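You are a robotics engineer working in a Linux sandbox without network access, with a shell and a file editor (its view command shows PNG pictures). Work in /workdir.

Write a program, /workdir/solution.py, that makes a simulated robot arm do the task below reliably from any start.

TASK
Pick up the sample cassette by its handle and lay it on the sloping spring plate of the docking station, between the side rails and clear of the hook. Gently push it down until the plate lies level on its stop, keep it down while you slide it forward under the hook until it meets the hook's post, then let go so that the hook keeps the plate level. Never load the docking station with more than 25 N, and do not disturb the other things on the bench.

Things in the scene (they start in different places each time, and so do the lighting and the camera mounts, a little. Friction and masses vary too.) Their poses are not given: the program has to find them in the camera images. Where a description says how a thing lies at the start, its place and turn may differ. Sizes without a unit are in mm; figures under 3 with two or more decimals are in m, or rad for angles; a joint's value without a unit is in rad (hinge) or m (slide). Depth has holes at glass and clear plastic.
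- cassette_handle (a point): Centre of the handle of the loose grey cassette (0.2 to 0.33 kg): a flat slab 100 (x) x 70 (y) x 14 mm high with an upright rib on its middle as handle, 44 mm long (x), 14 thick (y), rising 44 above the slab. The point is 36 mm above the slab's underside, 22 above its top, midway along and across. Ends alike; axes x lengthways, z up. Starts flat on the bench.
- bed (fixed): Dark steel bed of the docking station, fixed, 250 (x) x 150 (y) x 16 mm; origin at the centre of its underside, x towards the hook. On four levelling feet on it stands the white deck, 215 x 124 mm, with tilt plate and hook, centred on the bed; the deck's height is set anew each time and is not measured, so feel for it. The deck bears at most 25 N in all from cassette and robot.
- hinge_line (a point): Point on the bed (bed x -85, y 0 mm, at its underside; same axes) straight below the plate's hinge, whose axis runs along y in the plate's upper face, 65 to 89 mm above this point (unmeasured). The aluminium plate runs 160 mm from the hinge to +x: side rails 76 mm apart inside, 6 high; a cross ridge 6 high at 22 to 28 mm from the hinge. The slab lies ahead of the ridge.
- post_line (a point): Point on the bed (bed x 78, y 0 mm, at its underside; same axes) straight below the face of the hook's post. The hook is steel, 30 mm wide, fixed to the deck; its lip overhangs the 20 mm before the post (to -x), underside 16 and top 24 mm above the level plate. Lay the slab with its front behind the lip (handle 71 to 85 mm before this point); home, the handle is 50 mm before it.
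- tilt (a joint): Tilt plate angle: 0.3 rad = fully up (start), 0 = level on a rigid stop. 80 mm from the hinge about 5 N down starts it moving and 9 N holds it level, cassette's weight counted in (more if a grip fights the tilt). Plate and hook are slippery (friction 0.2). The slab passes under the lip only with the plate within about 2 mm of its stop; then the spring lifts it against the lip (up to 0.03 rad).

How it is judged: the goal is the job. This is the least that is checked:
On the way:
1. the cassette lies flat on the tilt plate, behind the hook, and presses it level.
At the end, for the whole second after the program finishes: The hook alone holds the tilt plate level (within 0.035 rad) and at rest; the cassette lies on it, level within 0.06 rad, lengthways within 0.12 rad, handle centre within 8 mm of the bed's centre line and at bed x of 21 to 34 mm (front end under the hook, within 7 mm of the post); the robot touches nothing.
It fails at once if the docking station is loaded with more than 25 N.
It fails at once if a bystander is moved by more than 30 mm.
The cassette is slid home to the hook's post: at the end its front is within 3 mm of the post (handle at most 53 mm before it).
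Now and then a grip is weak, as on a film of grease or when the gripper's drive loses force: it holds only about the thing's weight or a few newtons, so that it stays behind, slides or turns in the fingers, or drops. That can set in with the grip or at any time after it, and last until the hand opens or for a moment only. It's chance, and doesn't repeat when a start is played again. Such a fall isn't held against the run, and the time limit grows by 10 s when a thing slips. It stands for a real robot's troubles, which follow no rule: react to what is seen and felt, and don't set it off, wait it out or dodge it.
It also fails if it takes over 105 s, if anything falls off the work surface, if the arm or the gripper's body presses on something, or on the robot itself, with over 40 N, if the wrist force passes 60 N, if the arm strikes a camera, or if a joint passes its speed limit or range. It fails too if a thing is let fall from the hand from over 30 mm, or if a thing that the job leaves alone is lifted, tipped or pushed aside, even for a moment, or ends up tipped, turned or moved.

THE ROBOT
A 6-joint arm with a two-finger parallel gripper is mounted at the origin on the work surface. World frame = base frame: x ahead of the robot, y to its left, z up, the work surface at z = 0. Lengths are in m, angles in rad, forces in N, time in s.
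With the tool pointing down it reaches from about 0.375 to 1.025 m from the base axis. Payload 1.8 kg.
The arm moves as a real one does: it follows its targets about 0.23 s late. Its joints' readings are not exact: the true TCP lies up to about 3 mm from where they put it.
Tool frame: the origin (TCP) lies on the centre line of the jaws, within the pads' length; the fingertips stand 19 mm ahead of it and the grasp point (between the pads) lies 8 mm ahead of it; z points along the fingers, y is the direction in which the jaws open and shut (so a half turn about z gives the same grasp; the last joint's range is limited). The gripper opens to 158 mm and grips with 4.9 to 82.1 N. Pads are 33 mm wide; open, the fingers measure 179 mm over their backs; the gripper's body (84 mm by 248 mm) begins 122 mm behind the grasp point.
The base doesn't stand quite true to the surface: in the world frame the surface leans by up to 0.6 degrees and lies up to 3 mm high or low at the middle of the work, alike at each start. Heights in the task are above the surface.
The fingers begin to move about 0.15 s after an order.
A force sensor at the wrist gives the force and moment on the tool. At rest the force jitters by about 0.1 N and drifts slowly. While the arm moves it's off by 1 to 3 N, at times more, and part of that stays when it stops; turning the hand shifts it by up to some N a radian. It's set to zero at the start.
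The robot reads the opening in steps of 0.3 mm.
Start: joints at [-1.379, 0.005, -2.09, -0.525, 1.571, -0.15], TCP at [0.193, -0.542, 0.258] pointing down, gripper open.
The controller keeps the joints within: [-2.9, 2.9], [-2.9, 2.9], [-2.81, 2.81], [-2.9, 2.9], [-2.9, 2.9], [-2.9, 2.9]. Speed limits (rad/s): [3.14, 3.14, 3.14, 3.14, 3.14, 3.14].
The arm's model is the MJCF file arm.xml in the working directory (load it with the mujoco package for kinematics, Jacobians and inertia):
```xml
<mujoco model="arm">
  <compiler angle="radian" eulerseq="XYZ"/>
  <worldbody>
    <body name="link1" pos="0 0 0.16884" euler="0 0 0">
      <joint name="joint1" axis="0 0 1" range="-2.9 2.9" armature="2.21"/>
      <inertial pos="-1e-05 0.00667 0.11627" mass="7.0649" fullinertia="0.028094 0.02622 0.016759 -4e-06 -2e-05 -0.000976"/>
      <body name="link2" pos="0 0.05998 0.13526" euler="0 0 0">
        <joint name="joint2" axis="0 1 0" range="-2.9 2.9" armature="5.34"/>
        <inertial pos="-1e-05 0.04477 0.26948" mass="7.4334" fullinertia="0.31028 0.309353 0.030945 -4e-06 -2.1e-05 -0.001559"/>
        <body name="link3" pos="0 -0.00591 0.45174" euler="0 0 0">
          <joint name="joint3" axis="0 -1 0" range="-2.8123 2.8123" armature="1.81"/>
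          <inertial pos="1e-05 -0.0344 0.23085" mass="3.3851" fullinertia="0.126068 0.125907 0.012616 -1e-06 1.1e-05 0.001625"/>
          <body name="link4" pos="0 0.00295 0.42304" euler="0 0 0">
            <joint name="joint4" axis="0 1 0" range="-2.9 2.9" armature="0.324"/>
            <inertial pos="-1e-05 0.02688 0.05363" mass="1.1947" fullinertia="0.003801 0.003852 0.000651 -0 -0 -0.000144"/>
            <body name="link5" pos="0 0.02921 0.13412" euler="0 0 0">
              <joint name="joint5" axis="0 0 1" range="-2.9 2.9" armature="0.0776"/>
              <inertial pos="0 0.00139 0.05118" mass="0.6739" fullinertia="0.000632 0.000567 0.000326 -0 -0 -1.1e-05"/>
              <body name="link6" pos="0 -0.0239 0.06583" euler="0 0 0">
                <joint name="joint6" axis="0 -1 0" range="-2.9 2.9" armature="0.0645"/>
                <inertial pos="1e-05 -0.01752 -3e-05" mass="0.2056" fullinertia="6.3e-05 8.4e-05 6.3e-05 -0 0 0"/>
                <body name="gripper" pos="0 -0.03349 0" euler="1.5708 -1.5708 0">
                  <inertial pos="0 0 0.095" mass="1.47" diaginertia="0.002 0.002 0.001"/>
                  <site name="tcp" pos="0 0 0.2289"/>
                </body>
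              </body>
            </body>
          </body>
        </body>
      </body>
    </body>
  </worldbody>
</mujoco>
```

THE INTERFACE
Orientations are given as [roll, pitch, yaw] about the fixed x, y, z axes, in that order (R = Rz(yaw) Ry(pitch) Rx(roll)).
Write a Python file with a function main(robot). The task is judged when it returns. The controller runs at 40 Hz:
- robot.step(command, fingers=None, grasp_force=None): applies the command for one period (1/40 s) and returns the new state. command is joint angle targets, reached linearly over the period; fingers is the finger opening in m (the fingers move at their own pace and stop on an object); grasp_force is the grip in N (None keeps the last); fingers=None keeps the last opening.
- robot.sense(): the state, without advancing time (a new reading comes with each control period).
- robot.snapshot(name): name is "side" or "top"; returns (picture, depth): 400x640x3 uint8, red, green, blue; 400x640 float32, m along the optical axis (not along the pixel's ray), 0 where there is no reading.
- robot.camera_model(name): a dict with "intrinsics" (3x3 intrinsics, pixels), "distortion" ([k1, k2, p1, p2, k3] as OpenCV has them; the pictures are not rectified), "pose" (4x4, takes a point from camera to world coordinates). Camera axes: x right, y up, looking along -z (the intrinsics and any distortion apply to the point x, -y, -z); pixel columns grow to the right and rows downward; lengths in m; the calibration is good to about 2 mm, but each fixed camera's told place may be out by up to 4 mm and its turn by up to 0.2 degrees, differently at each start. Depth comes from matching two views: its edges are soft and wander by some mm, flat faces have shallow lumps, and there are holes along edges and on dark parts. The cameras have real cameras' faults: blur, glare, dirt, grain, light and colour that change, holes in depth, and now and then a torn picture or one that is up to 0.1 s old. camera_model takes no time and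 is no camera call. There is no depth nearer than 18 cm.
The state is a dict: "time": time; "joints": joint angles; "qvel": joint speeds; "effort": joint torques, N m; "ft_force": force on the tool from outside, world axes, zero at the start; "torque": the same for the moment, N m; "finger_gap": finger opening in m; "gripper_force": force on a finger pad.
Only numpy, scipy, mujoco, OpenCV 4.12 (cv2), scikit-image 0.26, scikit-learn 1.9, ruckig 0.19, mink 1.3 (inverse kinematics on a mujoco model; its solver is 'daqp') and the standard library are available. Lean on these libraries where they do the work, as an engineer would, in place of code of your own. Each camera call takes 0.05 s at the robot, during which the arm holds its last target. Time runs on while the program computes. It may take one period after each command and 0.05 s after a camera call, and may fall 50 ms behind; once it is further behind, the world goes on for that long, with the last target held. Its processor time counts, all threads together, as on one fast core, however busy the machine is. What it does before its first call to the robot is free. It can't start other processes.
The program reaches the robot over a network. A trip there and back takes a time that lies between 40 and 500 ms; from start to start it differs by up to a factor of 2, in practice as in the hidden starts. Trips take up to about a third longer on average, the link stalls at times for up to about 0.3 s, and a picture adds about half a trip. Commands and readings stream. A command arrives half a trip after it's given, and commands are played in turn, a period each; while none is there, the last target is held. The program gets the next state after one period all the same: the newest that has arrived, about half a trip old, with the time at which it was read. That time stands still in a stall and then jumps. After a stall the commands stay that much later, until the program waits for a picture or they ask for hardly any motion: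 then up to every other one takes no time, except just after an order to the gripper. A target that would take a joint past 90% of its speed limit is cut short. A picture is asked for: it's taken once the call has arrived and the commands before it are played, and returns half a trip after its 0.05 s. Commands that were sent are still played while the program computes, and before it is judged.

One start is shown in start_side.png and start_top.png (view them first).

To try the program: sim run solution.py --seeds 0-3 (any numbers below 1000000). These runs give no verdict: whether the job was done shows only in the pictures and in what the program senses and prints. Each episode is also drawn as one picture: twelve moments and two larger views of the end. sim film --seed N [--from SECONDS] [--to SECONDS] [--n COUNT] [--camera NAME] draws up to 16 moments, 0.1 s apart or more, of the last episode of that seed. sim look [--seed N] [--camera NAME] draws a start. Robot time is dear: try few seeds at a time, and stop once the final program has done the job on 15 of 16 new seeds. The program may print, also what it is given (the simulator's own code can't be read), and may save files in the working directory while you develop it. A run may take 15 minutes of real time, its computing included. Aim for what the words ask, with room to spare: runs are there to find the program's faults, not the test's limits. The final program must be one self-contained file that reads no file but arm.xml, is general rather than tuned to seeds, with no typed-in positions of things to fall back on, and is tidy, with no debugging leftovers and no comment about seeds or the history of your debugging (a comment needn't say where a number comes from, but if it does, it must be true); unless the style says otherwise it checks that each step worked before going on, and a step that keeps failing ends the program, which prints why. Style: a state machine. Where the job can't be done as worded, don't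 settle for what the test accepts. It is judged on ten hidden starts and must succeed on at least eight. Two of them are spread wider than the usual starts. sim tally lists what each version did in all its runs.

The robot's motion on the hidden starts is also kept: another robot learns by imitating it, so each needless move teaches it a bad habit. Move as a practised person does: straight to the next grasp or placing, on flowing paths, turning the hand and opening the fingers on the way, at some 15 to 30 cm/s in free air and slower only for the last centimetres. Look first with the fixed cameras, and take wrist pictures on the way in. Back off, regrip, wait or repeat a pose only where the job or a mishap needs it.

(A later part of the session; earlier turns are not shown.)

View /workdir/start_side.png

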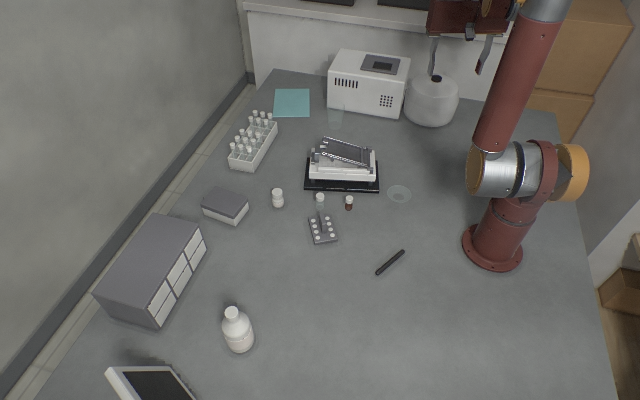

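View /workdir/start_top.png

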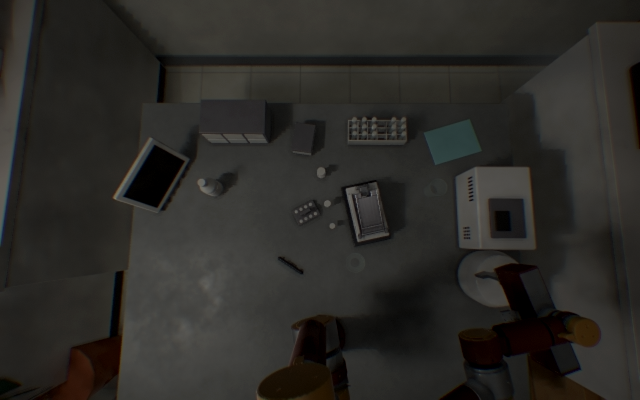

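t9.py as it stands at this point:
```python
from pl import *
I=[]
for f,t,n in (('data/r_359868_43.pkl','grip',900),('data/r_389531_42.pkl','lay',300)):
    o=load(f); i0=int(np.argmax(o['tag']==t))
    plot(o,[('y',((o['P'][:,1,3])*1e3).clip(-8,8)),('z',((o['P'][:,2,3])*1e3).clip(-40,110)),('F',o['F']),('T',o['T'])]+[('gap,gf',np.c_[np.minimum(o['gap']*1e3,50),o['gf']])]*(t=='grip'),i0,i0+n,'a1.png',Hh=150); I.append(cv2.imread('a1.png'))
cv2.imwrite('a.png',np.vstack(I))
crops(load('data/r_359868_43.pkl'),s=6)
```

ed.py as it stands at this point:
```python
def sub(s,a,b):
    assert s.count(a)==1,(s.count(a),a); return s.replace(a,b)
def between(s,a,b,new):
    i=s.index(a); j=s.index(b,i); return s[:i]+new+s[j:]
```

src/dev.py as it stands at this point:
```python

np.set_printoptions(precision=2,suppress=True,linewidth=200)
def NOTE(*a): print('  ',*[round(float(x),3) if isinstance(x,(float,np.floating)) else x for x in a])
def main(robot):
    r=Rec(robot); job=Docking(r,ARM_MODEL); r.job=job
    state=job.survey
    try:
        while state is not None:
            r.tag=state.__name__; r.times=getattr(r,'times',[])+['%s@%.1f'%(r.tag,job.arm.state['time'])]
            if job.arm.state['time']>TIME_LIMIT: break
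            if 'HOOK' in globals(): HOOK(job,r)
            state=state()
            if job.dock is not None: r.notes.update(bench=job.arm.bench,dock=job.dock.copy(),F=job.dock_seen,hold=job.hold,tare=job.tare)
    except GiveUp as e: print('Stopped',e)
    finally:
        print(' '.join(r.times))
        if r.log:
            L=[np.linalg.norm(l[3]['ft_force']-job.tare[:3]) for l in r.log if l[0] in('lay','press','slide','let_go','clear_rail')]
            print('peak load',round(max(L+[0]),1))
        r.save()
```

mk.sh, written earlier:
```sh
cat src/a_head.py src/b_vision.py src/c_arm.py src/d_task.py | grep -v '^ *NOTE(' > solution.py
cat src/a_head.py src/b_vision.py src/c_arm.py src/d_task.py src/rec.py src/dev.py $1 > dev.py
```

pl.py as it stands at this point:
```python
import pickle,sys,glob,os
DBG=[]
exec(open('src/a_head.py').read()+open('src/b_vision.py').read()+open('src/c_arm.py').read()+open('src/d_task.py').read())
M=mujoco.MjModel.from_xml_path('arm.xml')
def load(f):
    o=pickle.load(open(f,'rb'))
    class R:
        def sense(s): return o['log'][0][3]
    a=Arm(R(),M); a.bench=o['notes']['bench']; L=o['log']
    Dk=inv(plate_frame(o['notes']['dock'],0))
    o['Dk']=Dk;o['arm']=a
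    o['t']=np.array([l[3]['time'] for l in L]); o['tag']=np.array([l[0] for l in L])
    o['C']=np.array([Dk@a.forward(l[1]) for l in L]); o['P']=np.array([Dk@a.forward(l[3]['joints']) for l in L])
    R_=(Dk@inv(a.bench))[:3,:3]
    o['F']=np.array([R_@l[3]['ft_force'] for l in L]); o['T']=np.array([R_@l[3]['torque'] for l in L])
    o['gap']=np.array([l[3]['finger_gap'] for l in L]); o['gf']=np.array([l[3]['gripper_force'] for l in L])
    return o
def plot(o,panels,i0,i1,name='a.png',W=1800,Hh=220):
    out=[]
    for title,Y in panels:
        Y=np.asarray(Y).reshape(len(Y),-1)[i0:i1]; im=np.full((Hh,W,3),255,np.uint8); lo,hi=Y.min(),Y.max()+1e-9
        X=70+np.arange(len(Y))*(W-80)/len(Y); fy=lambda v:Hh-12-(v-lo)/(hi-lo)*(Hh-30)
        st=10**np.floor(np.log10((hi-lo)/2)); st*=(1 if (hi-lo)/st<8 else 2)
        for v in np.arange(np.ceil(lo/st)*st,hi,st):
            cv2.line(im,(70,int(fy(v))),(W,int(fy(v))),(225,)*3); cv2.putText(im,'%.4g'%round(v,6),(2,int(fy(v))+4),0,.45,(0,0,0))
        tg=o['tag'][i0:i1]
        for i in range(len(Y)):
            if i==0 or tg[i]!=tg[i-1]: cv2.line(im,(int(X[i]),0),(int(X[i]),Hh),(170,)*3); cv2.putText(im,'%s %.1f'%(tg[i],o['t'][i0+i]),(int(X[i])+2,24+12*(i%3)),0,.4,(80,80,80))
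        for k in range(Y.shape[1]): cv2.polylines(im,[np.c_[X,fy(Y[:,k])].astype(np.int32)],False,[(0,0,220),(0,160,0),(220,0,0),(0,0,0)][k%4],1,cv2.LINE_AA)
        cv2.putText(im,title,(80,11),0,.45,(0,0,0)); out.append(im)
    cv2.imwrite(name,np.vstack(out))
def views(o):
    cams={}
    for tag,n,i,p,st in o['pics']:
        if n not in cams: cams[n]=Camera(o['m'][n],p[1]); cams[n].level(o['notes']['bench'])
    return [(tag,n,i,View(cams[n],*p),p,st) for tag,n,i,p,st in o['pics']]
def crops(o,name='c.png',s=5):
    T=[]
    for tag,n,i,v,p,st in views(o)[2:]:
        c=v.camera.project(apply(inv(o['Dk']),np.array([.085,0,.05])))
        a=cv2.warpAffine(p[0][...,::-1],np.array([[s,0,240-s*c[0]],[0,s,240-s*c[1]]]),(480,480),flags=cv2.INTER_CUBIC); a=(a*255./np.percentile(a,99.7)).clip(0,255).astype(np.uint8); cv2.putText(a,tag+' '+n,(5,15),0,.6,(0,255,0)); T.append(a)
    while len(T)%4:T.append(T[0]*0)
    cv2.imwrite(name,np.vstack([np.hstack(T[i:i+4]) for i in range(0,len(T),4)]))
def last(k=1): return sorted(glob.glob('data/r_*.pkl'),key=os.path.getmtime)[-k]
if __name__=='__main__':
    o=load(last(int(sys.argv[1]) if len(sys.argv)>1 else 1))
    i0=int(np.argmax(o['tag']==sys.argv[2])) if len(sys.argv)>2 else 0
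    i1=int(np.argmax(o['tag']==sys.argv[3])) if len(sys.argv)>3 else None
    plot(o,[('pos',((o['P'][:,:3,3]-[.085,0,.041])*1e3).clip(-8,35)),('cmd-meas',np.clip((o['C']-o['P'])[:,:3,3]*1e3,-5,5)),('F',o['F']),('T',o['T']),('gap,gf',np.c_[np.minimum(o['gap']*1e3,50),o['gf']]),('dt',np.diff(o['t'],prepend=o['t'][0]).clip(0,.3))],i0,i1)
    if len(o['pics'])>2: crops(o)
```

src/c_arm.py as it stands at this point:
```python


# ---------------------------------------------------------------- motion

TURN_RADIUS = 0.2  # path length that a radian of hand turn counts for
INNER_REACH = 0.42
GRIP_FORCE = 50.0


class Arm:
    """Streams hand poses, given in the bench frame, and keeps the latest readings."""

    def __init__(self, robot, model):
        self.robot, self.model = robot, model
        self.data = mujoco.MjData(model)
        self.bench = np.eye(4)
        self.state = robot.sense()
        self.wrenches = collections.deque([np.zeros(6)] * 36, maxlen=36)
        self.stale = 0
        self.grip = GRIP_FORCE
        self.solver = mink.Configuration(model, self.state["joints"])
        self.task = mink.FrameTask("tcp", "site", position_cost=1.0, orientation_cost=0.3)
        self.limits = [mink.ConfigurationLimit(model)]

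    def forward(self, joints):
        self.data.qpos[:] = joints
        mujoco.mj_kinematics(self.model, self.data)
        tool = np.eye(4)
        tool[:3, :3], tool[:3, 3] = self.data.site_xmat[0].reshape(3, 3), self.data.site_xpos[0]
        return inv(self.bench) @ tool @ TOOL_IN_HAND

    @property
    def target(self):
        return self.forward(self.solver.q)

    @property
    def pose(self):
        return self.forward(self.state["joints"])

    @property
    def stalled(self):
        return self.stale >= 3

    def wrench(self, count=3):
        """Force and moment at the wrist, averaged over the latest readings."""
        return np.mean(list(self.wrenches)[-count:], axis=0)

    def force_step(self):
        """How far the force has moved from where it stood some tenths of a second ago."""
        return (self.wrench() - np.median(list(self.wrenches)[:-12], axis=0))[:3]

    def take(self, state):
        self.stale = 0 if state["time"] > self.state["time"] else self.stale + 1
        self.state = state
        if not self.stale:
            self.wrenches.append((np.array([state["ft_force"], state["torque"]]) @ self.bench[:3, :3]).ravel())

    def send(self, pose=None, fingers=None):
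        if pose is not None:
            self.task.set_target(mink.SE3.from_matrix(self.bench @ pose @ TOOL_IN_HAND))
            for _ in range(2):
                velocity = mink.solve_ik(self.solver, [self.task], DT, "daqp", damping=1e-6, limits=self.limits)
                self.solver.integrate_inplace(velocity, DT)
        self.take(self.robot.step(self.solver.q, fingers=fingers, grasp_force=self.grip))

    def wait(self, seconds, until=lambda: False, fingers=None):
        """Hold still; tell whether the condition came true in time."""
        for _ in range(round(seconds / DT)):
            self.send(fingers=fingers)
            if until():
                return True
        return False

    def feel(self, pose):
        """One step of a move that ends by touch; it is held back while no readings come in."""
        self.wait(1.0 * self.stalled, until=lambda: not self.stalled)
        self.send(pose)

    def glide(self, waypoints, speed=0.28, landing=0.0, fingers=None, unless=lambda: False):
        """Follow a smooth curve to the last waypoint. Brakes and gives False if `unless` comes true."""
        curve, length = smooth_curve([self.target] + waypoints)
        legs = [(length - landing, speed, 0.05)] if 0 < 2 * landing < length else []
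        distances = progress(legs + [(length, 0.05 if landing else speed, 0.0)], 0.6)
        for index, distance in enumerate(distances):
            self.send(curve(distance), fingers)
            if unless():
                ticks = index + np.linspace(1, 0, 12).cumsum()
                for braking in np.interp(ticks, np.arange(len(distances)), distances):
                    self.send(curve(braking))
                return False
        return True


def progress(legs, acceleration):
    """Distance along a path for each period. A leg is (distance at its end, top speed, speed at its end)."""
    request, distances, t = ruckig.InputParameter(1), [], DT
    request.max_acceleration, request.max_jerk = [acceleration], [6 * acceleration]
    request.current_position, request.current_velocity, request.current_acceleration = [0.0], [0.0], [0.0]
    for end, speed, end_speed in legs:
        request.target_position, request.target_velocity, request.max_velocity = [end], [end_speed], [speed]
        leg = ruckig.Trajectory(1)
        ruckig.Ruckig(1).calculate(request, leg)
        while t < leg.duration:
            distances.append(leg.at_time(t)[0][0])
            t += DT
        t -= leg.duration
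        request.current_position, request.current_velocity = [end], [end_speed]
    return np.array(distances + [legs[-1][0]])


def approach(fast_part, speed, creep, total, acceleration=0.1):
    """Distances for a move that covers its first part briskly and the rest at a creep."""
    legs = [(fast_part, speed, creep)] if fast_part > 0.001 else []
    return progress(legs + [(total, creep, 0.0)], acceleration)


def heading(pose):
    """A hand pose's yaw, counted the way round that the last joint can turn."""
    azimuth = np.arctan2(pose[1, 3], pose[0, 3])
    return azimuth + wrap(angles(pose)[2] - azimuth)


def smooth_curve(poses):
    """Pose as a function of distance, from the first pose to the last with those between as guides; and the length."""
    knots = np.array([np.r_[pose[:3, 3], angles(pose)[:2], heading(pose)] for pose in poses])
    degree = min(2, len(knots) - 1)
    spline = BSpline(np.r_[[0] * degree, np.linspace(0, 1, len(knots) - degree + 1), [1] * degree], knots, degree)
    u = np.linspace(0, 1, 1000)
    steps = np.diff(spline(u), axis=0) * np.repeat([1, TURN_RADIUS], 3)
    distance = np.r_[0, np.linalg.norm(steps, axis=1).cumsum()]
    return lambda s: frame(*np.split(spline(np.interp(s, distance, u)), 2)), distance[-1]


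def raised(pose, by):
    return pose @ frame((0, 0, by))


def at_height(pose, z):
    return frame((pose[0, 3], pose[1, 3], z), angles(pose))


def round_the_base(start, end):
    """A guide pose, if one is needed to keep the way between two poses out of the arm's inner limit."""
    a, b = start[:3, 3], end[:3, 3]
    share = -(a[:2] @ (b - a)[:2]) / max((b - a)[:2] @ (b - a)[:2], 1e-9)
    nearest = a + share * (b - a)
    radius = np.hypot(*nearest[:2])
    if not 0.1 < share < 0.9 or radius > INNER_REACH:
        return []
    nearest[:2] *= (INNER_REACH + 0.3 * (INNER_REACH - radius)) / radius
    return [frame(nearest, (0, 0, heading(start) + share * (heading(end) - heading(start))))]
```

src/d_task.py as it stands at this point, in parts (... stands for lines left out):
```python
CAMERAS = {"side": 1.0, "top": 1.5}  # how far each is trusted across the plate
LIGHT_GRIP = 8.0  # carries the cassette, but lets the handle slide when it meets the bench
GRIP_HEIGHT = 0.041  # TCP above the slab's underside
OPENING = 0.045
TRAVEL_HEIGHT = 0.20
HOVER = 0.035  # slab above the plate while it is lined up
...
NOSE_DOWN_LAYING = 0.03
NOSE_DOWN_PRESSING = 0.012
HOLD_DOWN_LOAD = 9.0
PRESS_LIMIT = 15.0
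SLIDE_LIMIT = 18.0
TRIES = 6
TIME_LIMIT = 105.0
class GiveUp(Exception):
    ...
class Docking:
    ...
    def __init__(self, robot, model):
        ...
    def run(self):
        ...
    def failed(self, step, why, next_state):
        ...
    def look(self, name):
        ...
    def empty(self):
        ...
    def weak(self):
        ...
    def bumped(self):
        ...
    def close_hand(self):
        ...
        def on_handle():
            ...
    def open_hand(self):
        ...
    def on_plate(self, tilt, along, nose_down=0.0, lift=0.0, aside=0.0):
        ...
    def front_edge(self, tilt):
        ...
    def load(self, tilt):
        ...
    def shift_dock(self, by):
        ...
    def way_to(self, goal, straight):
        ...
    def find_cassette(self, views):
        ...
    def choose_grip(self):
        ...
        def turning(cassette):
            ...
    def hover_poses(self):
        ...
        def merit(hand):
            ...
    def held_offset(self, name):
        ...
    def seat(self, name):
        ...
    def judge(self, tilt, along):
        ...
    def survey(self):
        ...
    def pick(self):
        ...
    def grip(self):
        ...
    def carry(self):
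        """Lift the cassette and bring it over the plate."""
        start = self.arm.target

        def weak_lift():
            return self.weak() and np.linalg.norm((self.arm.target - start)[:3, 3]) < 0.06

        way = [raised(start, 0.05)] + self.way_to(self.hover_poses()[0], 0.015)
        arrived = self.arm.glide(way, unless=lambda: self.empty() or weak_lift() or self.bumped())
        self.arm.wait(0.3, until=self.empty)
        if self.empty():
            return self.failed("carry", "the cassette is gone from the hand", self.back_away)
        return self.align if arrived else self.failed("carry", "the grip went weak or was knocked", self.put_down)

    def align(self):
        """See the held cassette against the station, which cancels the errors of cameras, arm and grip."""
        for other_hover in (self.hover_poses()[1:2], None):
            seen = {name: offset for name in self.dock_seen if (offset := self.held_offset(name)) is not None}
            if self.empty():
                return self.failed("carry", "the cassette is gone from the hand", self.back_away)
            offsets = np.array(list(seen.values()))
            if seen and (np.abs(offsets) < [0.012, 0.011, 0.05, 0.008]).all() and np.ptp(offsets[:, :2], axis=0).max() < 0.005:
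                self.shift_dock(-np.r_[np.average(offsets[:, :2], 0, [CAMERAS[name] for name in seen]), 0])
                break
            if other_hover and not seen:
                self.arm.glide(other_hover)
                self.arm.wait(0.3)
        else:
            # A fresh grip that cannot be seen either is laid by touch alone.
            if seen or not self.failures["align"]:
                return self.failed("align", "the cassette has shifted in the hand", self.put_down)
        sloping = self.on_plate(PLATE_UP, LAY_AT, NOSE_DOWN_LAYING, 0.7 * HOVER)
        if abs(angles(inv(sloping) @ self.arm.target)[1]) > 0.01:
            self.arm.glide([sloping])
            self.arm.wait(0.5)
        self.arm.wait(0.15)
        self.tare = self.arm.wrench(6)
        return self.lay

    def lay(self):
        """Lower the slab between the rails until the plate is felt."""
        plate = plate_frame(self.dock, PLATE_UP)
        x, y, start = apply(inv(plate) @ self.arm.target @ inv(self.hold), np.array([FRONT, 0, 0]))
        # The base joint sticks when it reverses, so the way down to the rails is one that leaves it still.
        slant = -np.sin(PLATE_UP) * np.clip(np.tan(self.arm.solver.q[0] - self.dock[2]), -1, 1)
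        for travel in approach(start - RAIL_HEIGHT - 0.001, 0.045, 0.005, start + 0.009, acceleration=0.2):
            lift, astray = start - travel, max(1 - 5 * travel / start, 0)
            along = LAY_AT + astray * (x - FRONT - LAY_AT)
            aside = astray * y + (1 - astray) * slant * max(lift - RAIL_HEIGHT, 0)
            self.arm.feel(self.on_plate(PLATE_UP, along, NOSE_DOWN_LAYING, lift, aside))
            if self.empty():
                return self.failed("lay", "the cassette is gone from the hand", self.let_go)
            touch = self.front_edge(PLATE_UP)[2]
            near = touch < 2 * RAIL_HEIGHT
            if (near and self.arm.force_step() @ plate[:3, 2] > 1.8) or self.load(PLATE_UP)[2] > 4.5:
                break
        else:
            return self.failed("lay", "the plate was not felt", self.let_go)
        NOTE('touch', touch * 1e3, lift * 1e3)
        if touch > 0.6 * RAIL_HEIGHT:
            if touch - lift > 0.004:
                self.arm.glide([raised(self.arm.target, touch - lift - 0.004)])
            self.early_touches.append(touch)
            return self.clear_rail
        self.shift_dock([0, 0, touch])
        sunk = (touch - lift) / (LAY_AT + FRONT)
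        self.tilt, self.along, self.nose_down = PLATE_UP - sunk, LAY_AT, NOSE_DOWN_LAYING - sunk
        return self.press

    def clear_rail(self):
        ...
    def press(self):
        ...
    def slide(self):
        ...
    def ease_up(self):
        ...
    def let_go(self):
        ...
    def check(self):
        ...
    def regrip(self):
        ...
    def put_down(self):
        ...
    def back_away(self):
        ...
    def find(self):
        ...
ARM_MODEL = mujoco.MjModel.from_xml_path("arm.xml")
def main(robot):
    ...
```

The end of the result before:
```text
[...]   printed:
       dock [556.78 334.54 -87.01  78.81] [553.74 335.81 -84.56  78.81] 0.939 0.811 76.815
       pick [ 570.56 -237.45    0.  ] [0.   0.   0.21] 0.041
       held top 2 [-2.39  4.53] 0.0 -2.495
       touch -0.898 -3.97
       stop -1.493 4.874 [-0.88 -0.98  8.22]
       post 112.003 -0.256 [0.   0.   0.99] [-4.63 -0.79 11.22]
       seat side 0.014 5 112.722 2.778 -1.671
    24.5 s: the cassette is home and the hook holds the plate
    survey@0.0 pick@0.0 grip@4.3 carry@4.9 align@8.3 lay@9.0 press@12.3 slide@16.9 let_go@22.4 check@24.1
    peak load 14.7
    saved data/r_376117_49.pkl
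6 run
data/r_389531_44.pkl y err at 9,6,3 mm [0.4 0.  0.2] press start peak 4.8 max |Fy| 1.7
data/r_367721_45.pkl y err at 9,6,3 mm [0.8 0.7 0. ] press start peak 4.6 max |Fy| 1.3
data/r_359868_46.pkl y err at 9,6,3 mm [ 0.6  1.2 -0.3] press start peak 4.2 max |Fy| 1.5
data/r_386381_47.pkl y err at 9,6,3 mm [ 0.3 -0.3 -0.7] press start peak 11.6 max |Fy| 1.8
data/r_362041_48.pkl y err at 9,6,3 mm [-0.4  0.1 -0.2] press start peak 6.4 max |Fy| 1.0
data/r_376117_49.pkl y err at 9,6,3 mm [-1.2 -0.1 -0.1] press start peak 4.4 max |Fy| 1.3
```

```bash
cd /workdir; cat > t9.py <<'E'
from pl import *
o=load('data/r_386381_47.pkl'); i0=int(np.argmax(o['tag']=='grip'))
plot(o,[('y',((o['P'][:,1,3])*1e3).clip(-8,8)),('z',((o['P'][:,2,3])*1e3).clip(-40,110)),('F',o['F']),('T',o['T']),('gap,gf',np.c_[np.minimum(o['gap']*1e3,50),o['gf']])],i0,i0+720,'a.png',Hh=190)
crops(o,s=8)
E
python t9.py
```

View /workdir/a.png

View /workdir/c.png

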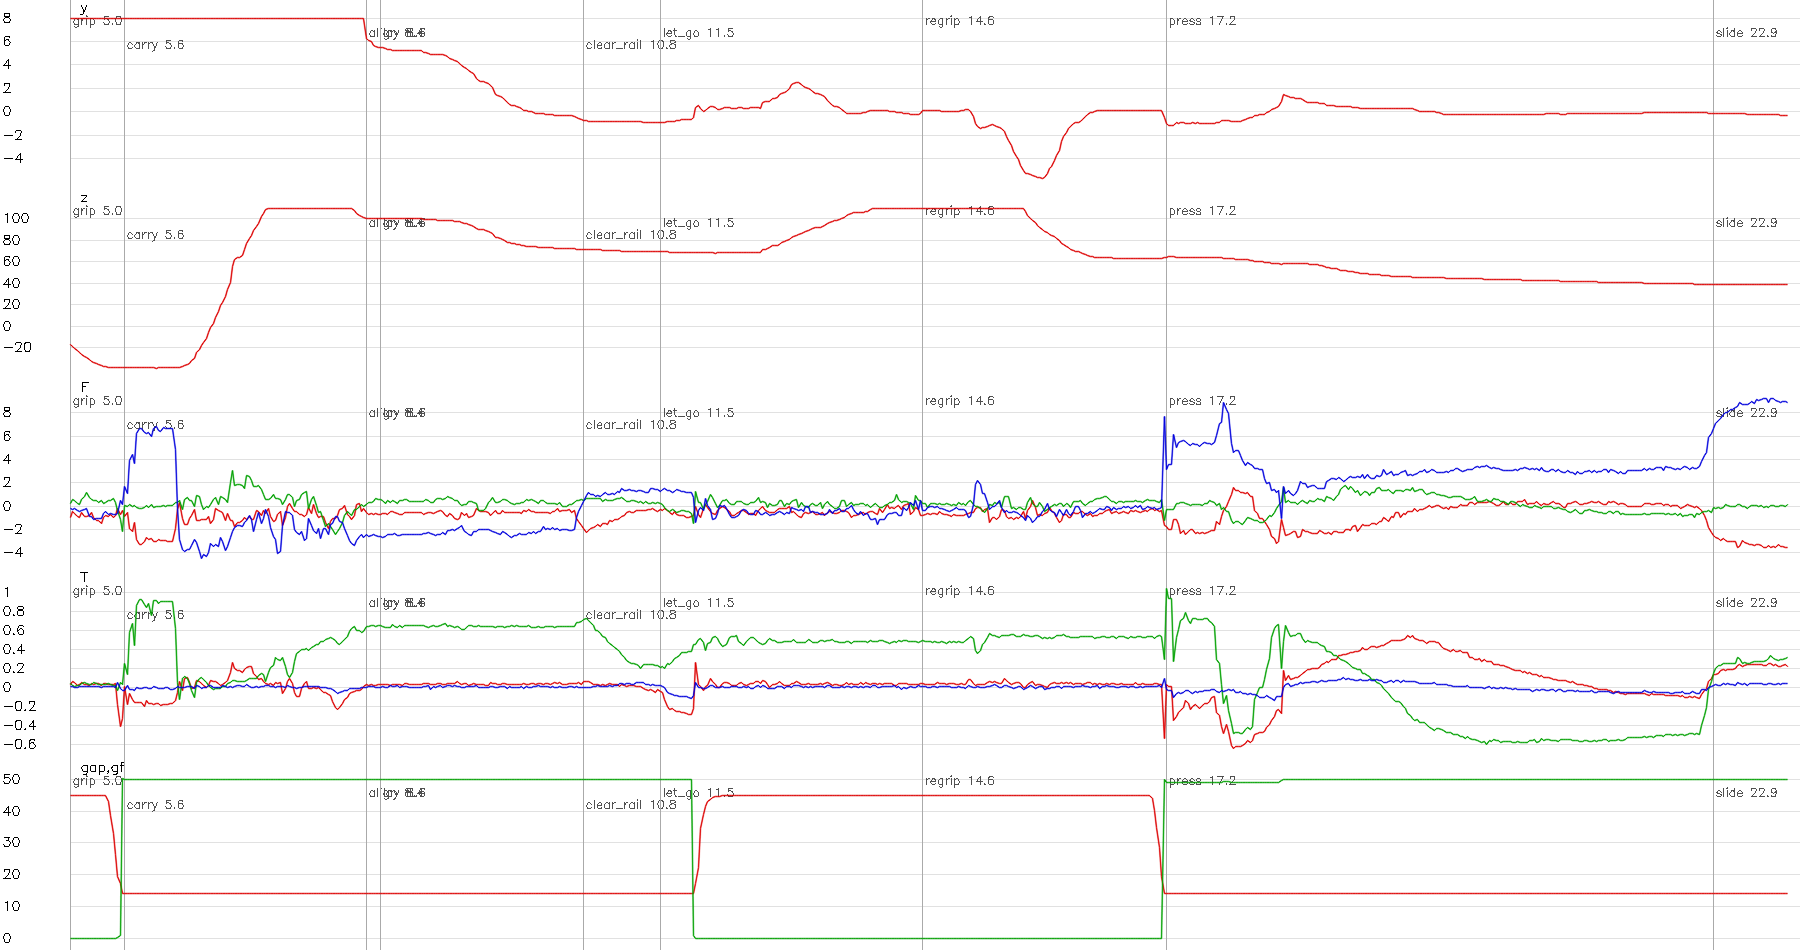

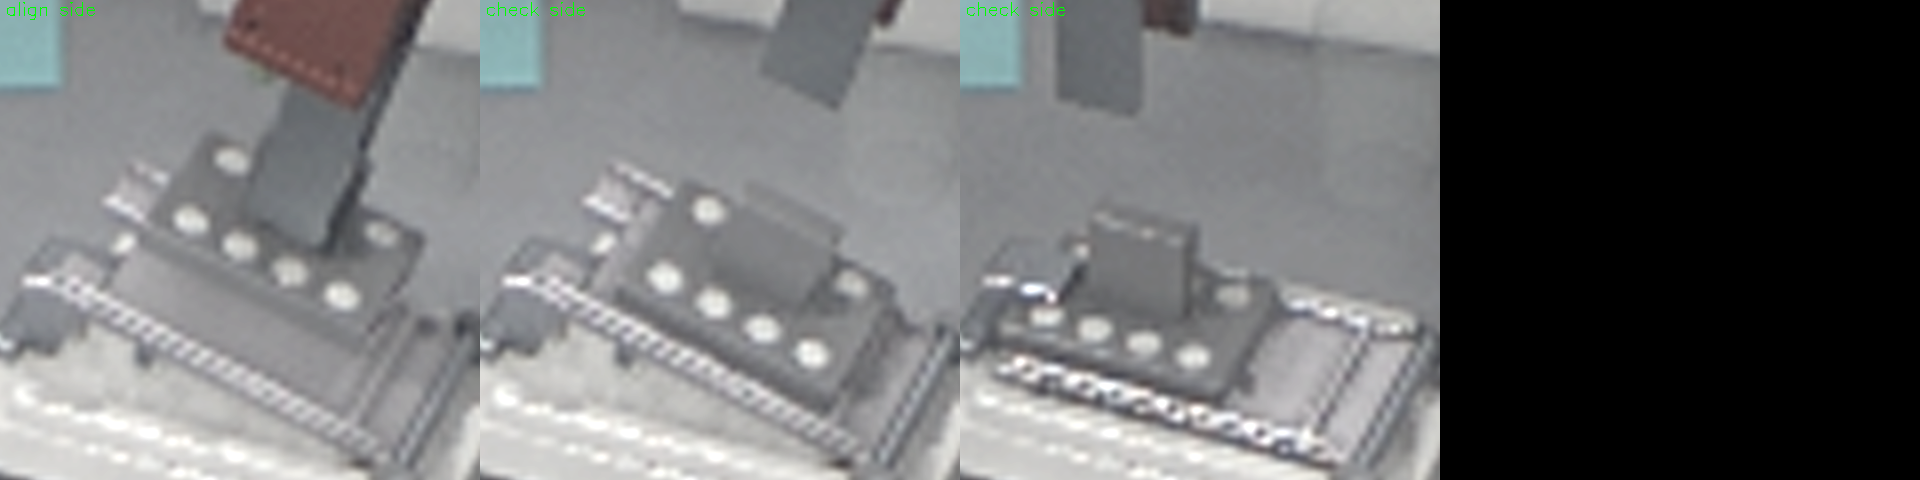

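```bash
cd /workdir; cat > t12.py <<'E'
from pl import *
np.set_printoptions(precision=1,suppress=True,linewidth=200)
for f in sorted(glob.glob('data/r_*.pkl'),key=os.path.getmtime)[-22:]:
    o=load(f); a=o['arm']
    P=[x for x in o['pics'] if x[0]=='align']
    if not P: continue
    tag,n,i,p,st=P[0]; C=o['C'][i-1]; e=lambda T:(inv(C)@T)[:3,3]*1e3
    print(f,n,round(o['notes']['dock'][1],2),'before',e(o['P'][i-1]),'at',e(o['Dk']@a.forward(st['joints'])),'dt',round(st['time']-o['t'][i-1],2),'next',e(o['P'][i]),round(o['t'][i]-st['time'],2),e(o['P'][i+5]))
E
python t12.py
```

```text
data/r_382691_28.pkl side 0.08 before [-1.9 -2.6  9.6] at [ 0.1 -0.3  0.8] dt 0.41 next [ 0.  -0.   0.1] 0.41 [ 0. -0.  0.]
data/r_357520_29.pkl side -0.2 before [-12.3  18.1  28.7] at [-0.6  0.8  0.8] dt 0.55 next [-0.5  0.7  0.7] 0.03 [-0.2  0.3  0.4]
data/r_362181_30.pkl top 0.23 before [ 2.  -3.4 16.1] at [0.3 0.  1. ] dt 0.46 next [0.3 0.1 0.9] 0.02 [0.1 0.  0.3]
data/r_359216_31.pkl side -0.14 before [-8.2  3.2  8. ] at [-3.7  1.   0.3] dt 0.26 next [-3.7  1.   0.3] 0.0 [-3.7  1.   0.3]
data/r_390445_32.pkl side -0.17 before [-9.1 10.1  8. ] at [-0.4  0.5  0.3] dt 0.49 next [-0.4  0.3  0.2] 0.03 [-0.2  0.   0.1]
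data/r_371138_33.pkl side 0.16 before [ 0.1 -7.  11.6] at [ 0.2 -0.3  0.5] dt 0.51 next [-0.1  0.1  0. ] 0.46 [-0.1  0.1  0. ]
data/r_383234_34.pkl top 0.26 before [-3.1 -4.3  8.4] at [-0.7 -0.5  0.4] dt 0.39 next [-0.6 -0.5  0.3] 0.03 [-0.6 -0.4 -0. ]
data/r_383519_35.pkl top 0.17 before [ 4.  -5.8 18. ] at [ 0.7 -0.4  1.7] dt 0.42 next [ 0.6 -0.3  1.4] 0.03 [ 0.4 -0.2  0.7]
data/r_383196_36.pkl side -0.15 before [-1.6  5.6 10.9] at [0.1 1.2 1.5] dt 0.32 next [0.1 1.  1.3] 0.02 [0.1 0.3 0.5]
data/r_357207_37.pkl side 0.28 before [-1.9 -4.6 12.7] at [ 0.3 -0.5  1.3] dt 0.36 next [ 0.1 -0.1  0.1] 0.38 [ 0.  -0.   0.1]
data/r_373767_38.pkl side -0.06 before [ 0.3  6.1 19.2] at [0.4 0.5 1.7] dt 0.41 next [0.4 0.5 1.5] 0.02 [0.3 0.3 0.7]
data/r_374222_39.pkl side 0.16 before [ 1.4 -8.  16.5] at [ 0.8 -1.6  1.6] dt 0.39 next [-0.   0.2  0.1] 0.46 [-0.   0.1  0. ]
data/r_383940_40.pkl side -0.06 before [-2.4  4.8 10.9] at [0.1 0.5 0.7] dt 0.44 next [0.1 0.4 0.6] 0.03 [0.1 0.2 0.3]
data/r_359316_41.pkl side -0.22 before [-5.4 12.9 15.9] at [-0.5  0.8  0.2] dt 0.56 next [-0.6  0.2 -0.3] 0.38 [-0.6  0.2 -0.3]
data/r_389531_42.pkl side -0.17 before [1.1 5.9 8.8] at [-0.3  0.8  0.3] dt 0.38 next [-0.4  0.7  0.2] 0.03 [-0.5  0.3 -0. ]
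data/r_359868_43.pkl side 0.16 before [ 2.6 -7.5 21. ] at [ 0.4 -0.7  1.4] dt 0.42 next [0.  0.1 0.1] 0.43 [0.  0.  0.1]
data/r_389531_44.pkl side -0.17 before [1.1 5.9 8.8] at [-0.3  0.8  0.3] dt 0.38 next [-0.4  0.7  0.2] 0.03 [-0.5  0.3 -0. ]
data/r_367721_45.pkl side -0.1 before [ 0.7  5.9 10.3] at [0.4 0.9 1.2] dt 0.32 next [0.4 0.8 1.1] 0.02 [0.3 0.3 0.6]
data/r_359868_46.pkl side 0.16 before [ 2.6 -7.5 21. ] at [ 0.4 -0.7  1.4] dt 0.42 next [0.  0.1 0.1] 0.43 [0.  0.  0.1]
data/r_386381_47.pkl side -0.2 before [-6.5  6.7  3.6] at [-0.9  1.2  0.2] dt 0.33 next [-0.8  1.1  0.2] 0.02 [-0.3  0.3  0.1]
data/r_362041_48.pkl top 0.23 before [-1.8 -3.2  4.6] at [-0.1 -0.5  0.6] dt 0.32 next [-0.  -0.4  0.5] 0.03 [-0.1 -0.1  0.2]
data/r_376117_49.pkl top 0.33 before [  0.4 -20.1  25.2] at [-0.  -0.9  0.8] dt 0.5 next [ 0.  -0.8  0.7] 0.03 [ 0.1 -0.3  0.4]
```

```bash
cd /workdir; python - <<'E'
from ed import *
s=open('src/c_arm.py').read()
s=sub(s,'''    def wrench(self, count=3):''','''    def arrived(self):
        return np.linalg.norm((self.pose - self.target)[:3, 3]) < 0.0025

    def wrench(self, count=3):''')
open('src/c_arm.py','w').write(s)
s=open('src/d_task.py').read()
s=sub(s,'''        arrived = self.arm.glide(way, unless=lambda: self.empty() or weak_lift() or self.bumped())
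        self.arm.wait(0.3, until=self.empty)
''','''        completed = self.arm.glide(way, unless=lambda: self.empty() or weak_lift() or self.bumped())
        self.arm.wait(1.0 if completed else 0.3, until=lambda: self.empty() or (completed and self.arm.arrived()))
''')
s=sub(s,"return self.align if arrived else","return self.align if completed else")
s=sub(s,'''                self.arm.glide(other_hover)
                self.arm.wait(0.3)
''','''                self.arm.glide(other_hover)
                self.arm.wait(1.0, until=self.arm.arrived)
''')
s=sub(s,'''            if touch - lift > 0.004:
                self.arm.glide([raised(self.arm.target, touch - lift - 0.004)])
''','''            # Sunk this far, the slab bears on its rear edge with a load whose side can be felt.
            self.arm.glide([raised(self.arm.target, touch - lift - 0.005)])
''')
open('src/d_task.py','w').write(s)
E
cat > src/h.py <<'E'
def HOOK(job,r):
    if r.tag=='lay' and not r.notes.get('off'):
        r.notes['off']=1; d=.0045*(1 if int(job.dock_seen['top'][0]*1e6)%2 else -1); print('   OFFSET',d); job.shift_dock([0,d,0])
E
sh mk.sh src/h.py; sim run dev.py --seeds 29,33,34 | grep -v drawn
```

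```text
seed 29: ran (47.0 s, 0.36 s of it while the program computed)
  peaks (forces smoothed over 0.04 s; joint_speed as a share of its limit): {'wrist_N': 16.94, 'joint_speed': 0.34}
  printed:
       dock [ 531.98 -193.68 -119.76   80.26] [ 534.66 -197.4  -118.73   80.26] 0.918 1.0 78.018
       pick [432.12  78.03   0.  ] [0.   0.   0.04] 0.041
       held side 5 [-0.36  3.93] -0.011 5.013
       OFFSET -0.0045
       touch 5.075 2.03
       rail 8.789 1.253 -0.017 -1.0
    13.1 s, rail: the slab touched a rail
       touch 4.961 1.979
       rail 2.419 -0.109 0.006 0.0
    15.6 s, lay: the cassette has slid down in the hand
       seat side 0.3 4 77.466 0.149 0.928
    18.7 s, check: the cassette is on the plate but not home
       stop -0.309 5.612 [0.14 4.72 8.61]
    25.9 s, slide: the slab is blocked short of the post
       seat side 0.3 6 77.821 -1.465 -0.674
    30.7 s, check: the cassette is on the plate but not home
       stop -0.201 5.906 [-1.69  4.44  8.58]
       post 113.698 -0.276 [0.   2.12 0.83] [-4.56  2.34 11.05]
       seat side 0.014 5 111.5 -1.053 -0.496
    45.5 s: the cassette is home and the hook holds the plate
    survey@0.0 pick@0.0 grip@5.0 carry@5.5 align@8.3 lay@8.8 clear_rail@11.2 lay@13.1 clear_rail@14.8 let_go@15.6 check@18.4 regrip@18.7 press@21.3 slide@25.5 ease_up@25.9 let_go@27.6 check@30.4 regrip@30.7 press@33.2 slide@37.3 let_go@43.5 check@45.2
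    peak load 18.8
    saved data/r_386381_52.pkl
seed 33: ran (28.79 s, 0.38 s of it while the program computed)
  peaks (forces smoothed over 0.04 s; joint_speed as a share of its limit): {'wrist_N': 12.02, 'joint_speed': 0.27}
  printed:
       dock [ 563.38  216.67 6160.04   66.8 ] [ 565.11  216.17 6158.42   66.8 ] 1.0 0.855 64.997
       pick [ 656.92 -196.65    0.  ] [0.   0.   0.33] 0.041
       held top 2 [-0.13  1.51] 0.0 2.954
       OFFSET 0.0045
       touch 4.958 2.03
       rail 10.224 -1.012 0.017 1.0
    13.0 s, rail: the slab touched a rail
       touch -0.77 -3.417
       stop -0.272 5.278 [-0.88 -0.6   8.06]
       post 112.581 -0.331 [0.   0.   1.13] [-3.9  -1.24 11.02]
       seat side 0.014 5 111.628 3.027 -1.065
    27.4 s: the cassette is home and the hook holds the plate
    survey@0.0 pick@0.0 grip@4.6 carry@5.2 align@8.5 lay@9.0 clear_rail@11.2 lay@13.0 press@15.9 slide@19.9 let_go@25.4 check@27.0
    peak load 14.6
    saved data/r_381757_50.pkl
seed 34: ran (29.63 s, 0.38 s of it while the program computed)
  peaks (forces smoothed over 0.04 s; joint_speed as a share of its limit): {'wrist_N': 12.48, 'joint_speed': 0.48}
  printed:
       dock [537.34 -58.77  75.55  81.54] [537.16 -63.65  79.1   81.53] 0.939 0.92 79.638
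       pick [457.43 100.47   0.  ] [ 0.    0.   -1.01] 0.041
       held side 5 [-1.07 -2.85] -0.012 0.071
       held top 2 [-0.3  -1.57] 0.0 -2.692
       OFFSET -0.0045
       touch 4.767 1.905
       rail 9.759 0.856 -0.021 -1.0
    13.1 s, rail: the slab touched a rail
       touch -0.851 -3.078
       stop -0.587 5.081 [-1.32  1.46  8.32]
       post 113.399 -0.292 [0.  0.  1.5] [-4.34  0.53 11.4 ]
       seat side 0.014 5 111.914 -1.326 0.946
    28.3 s: the cassette is home and the hook holds the plate
    survey@0.0 pick@0.0 grip@4.8 carry@5.4 align@8.2 lay@8.9 clear_rail@11.1 lay@13.1 press@15.7 slide@20.0 let_go@26.4 check@28.0
    peak load 15.3
    saved data/r_363833_51.pkl
3 run
```

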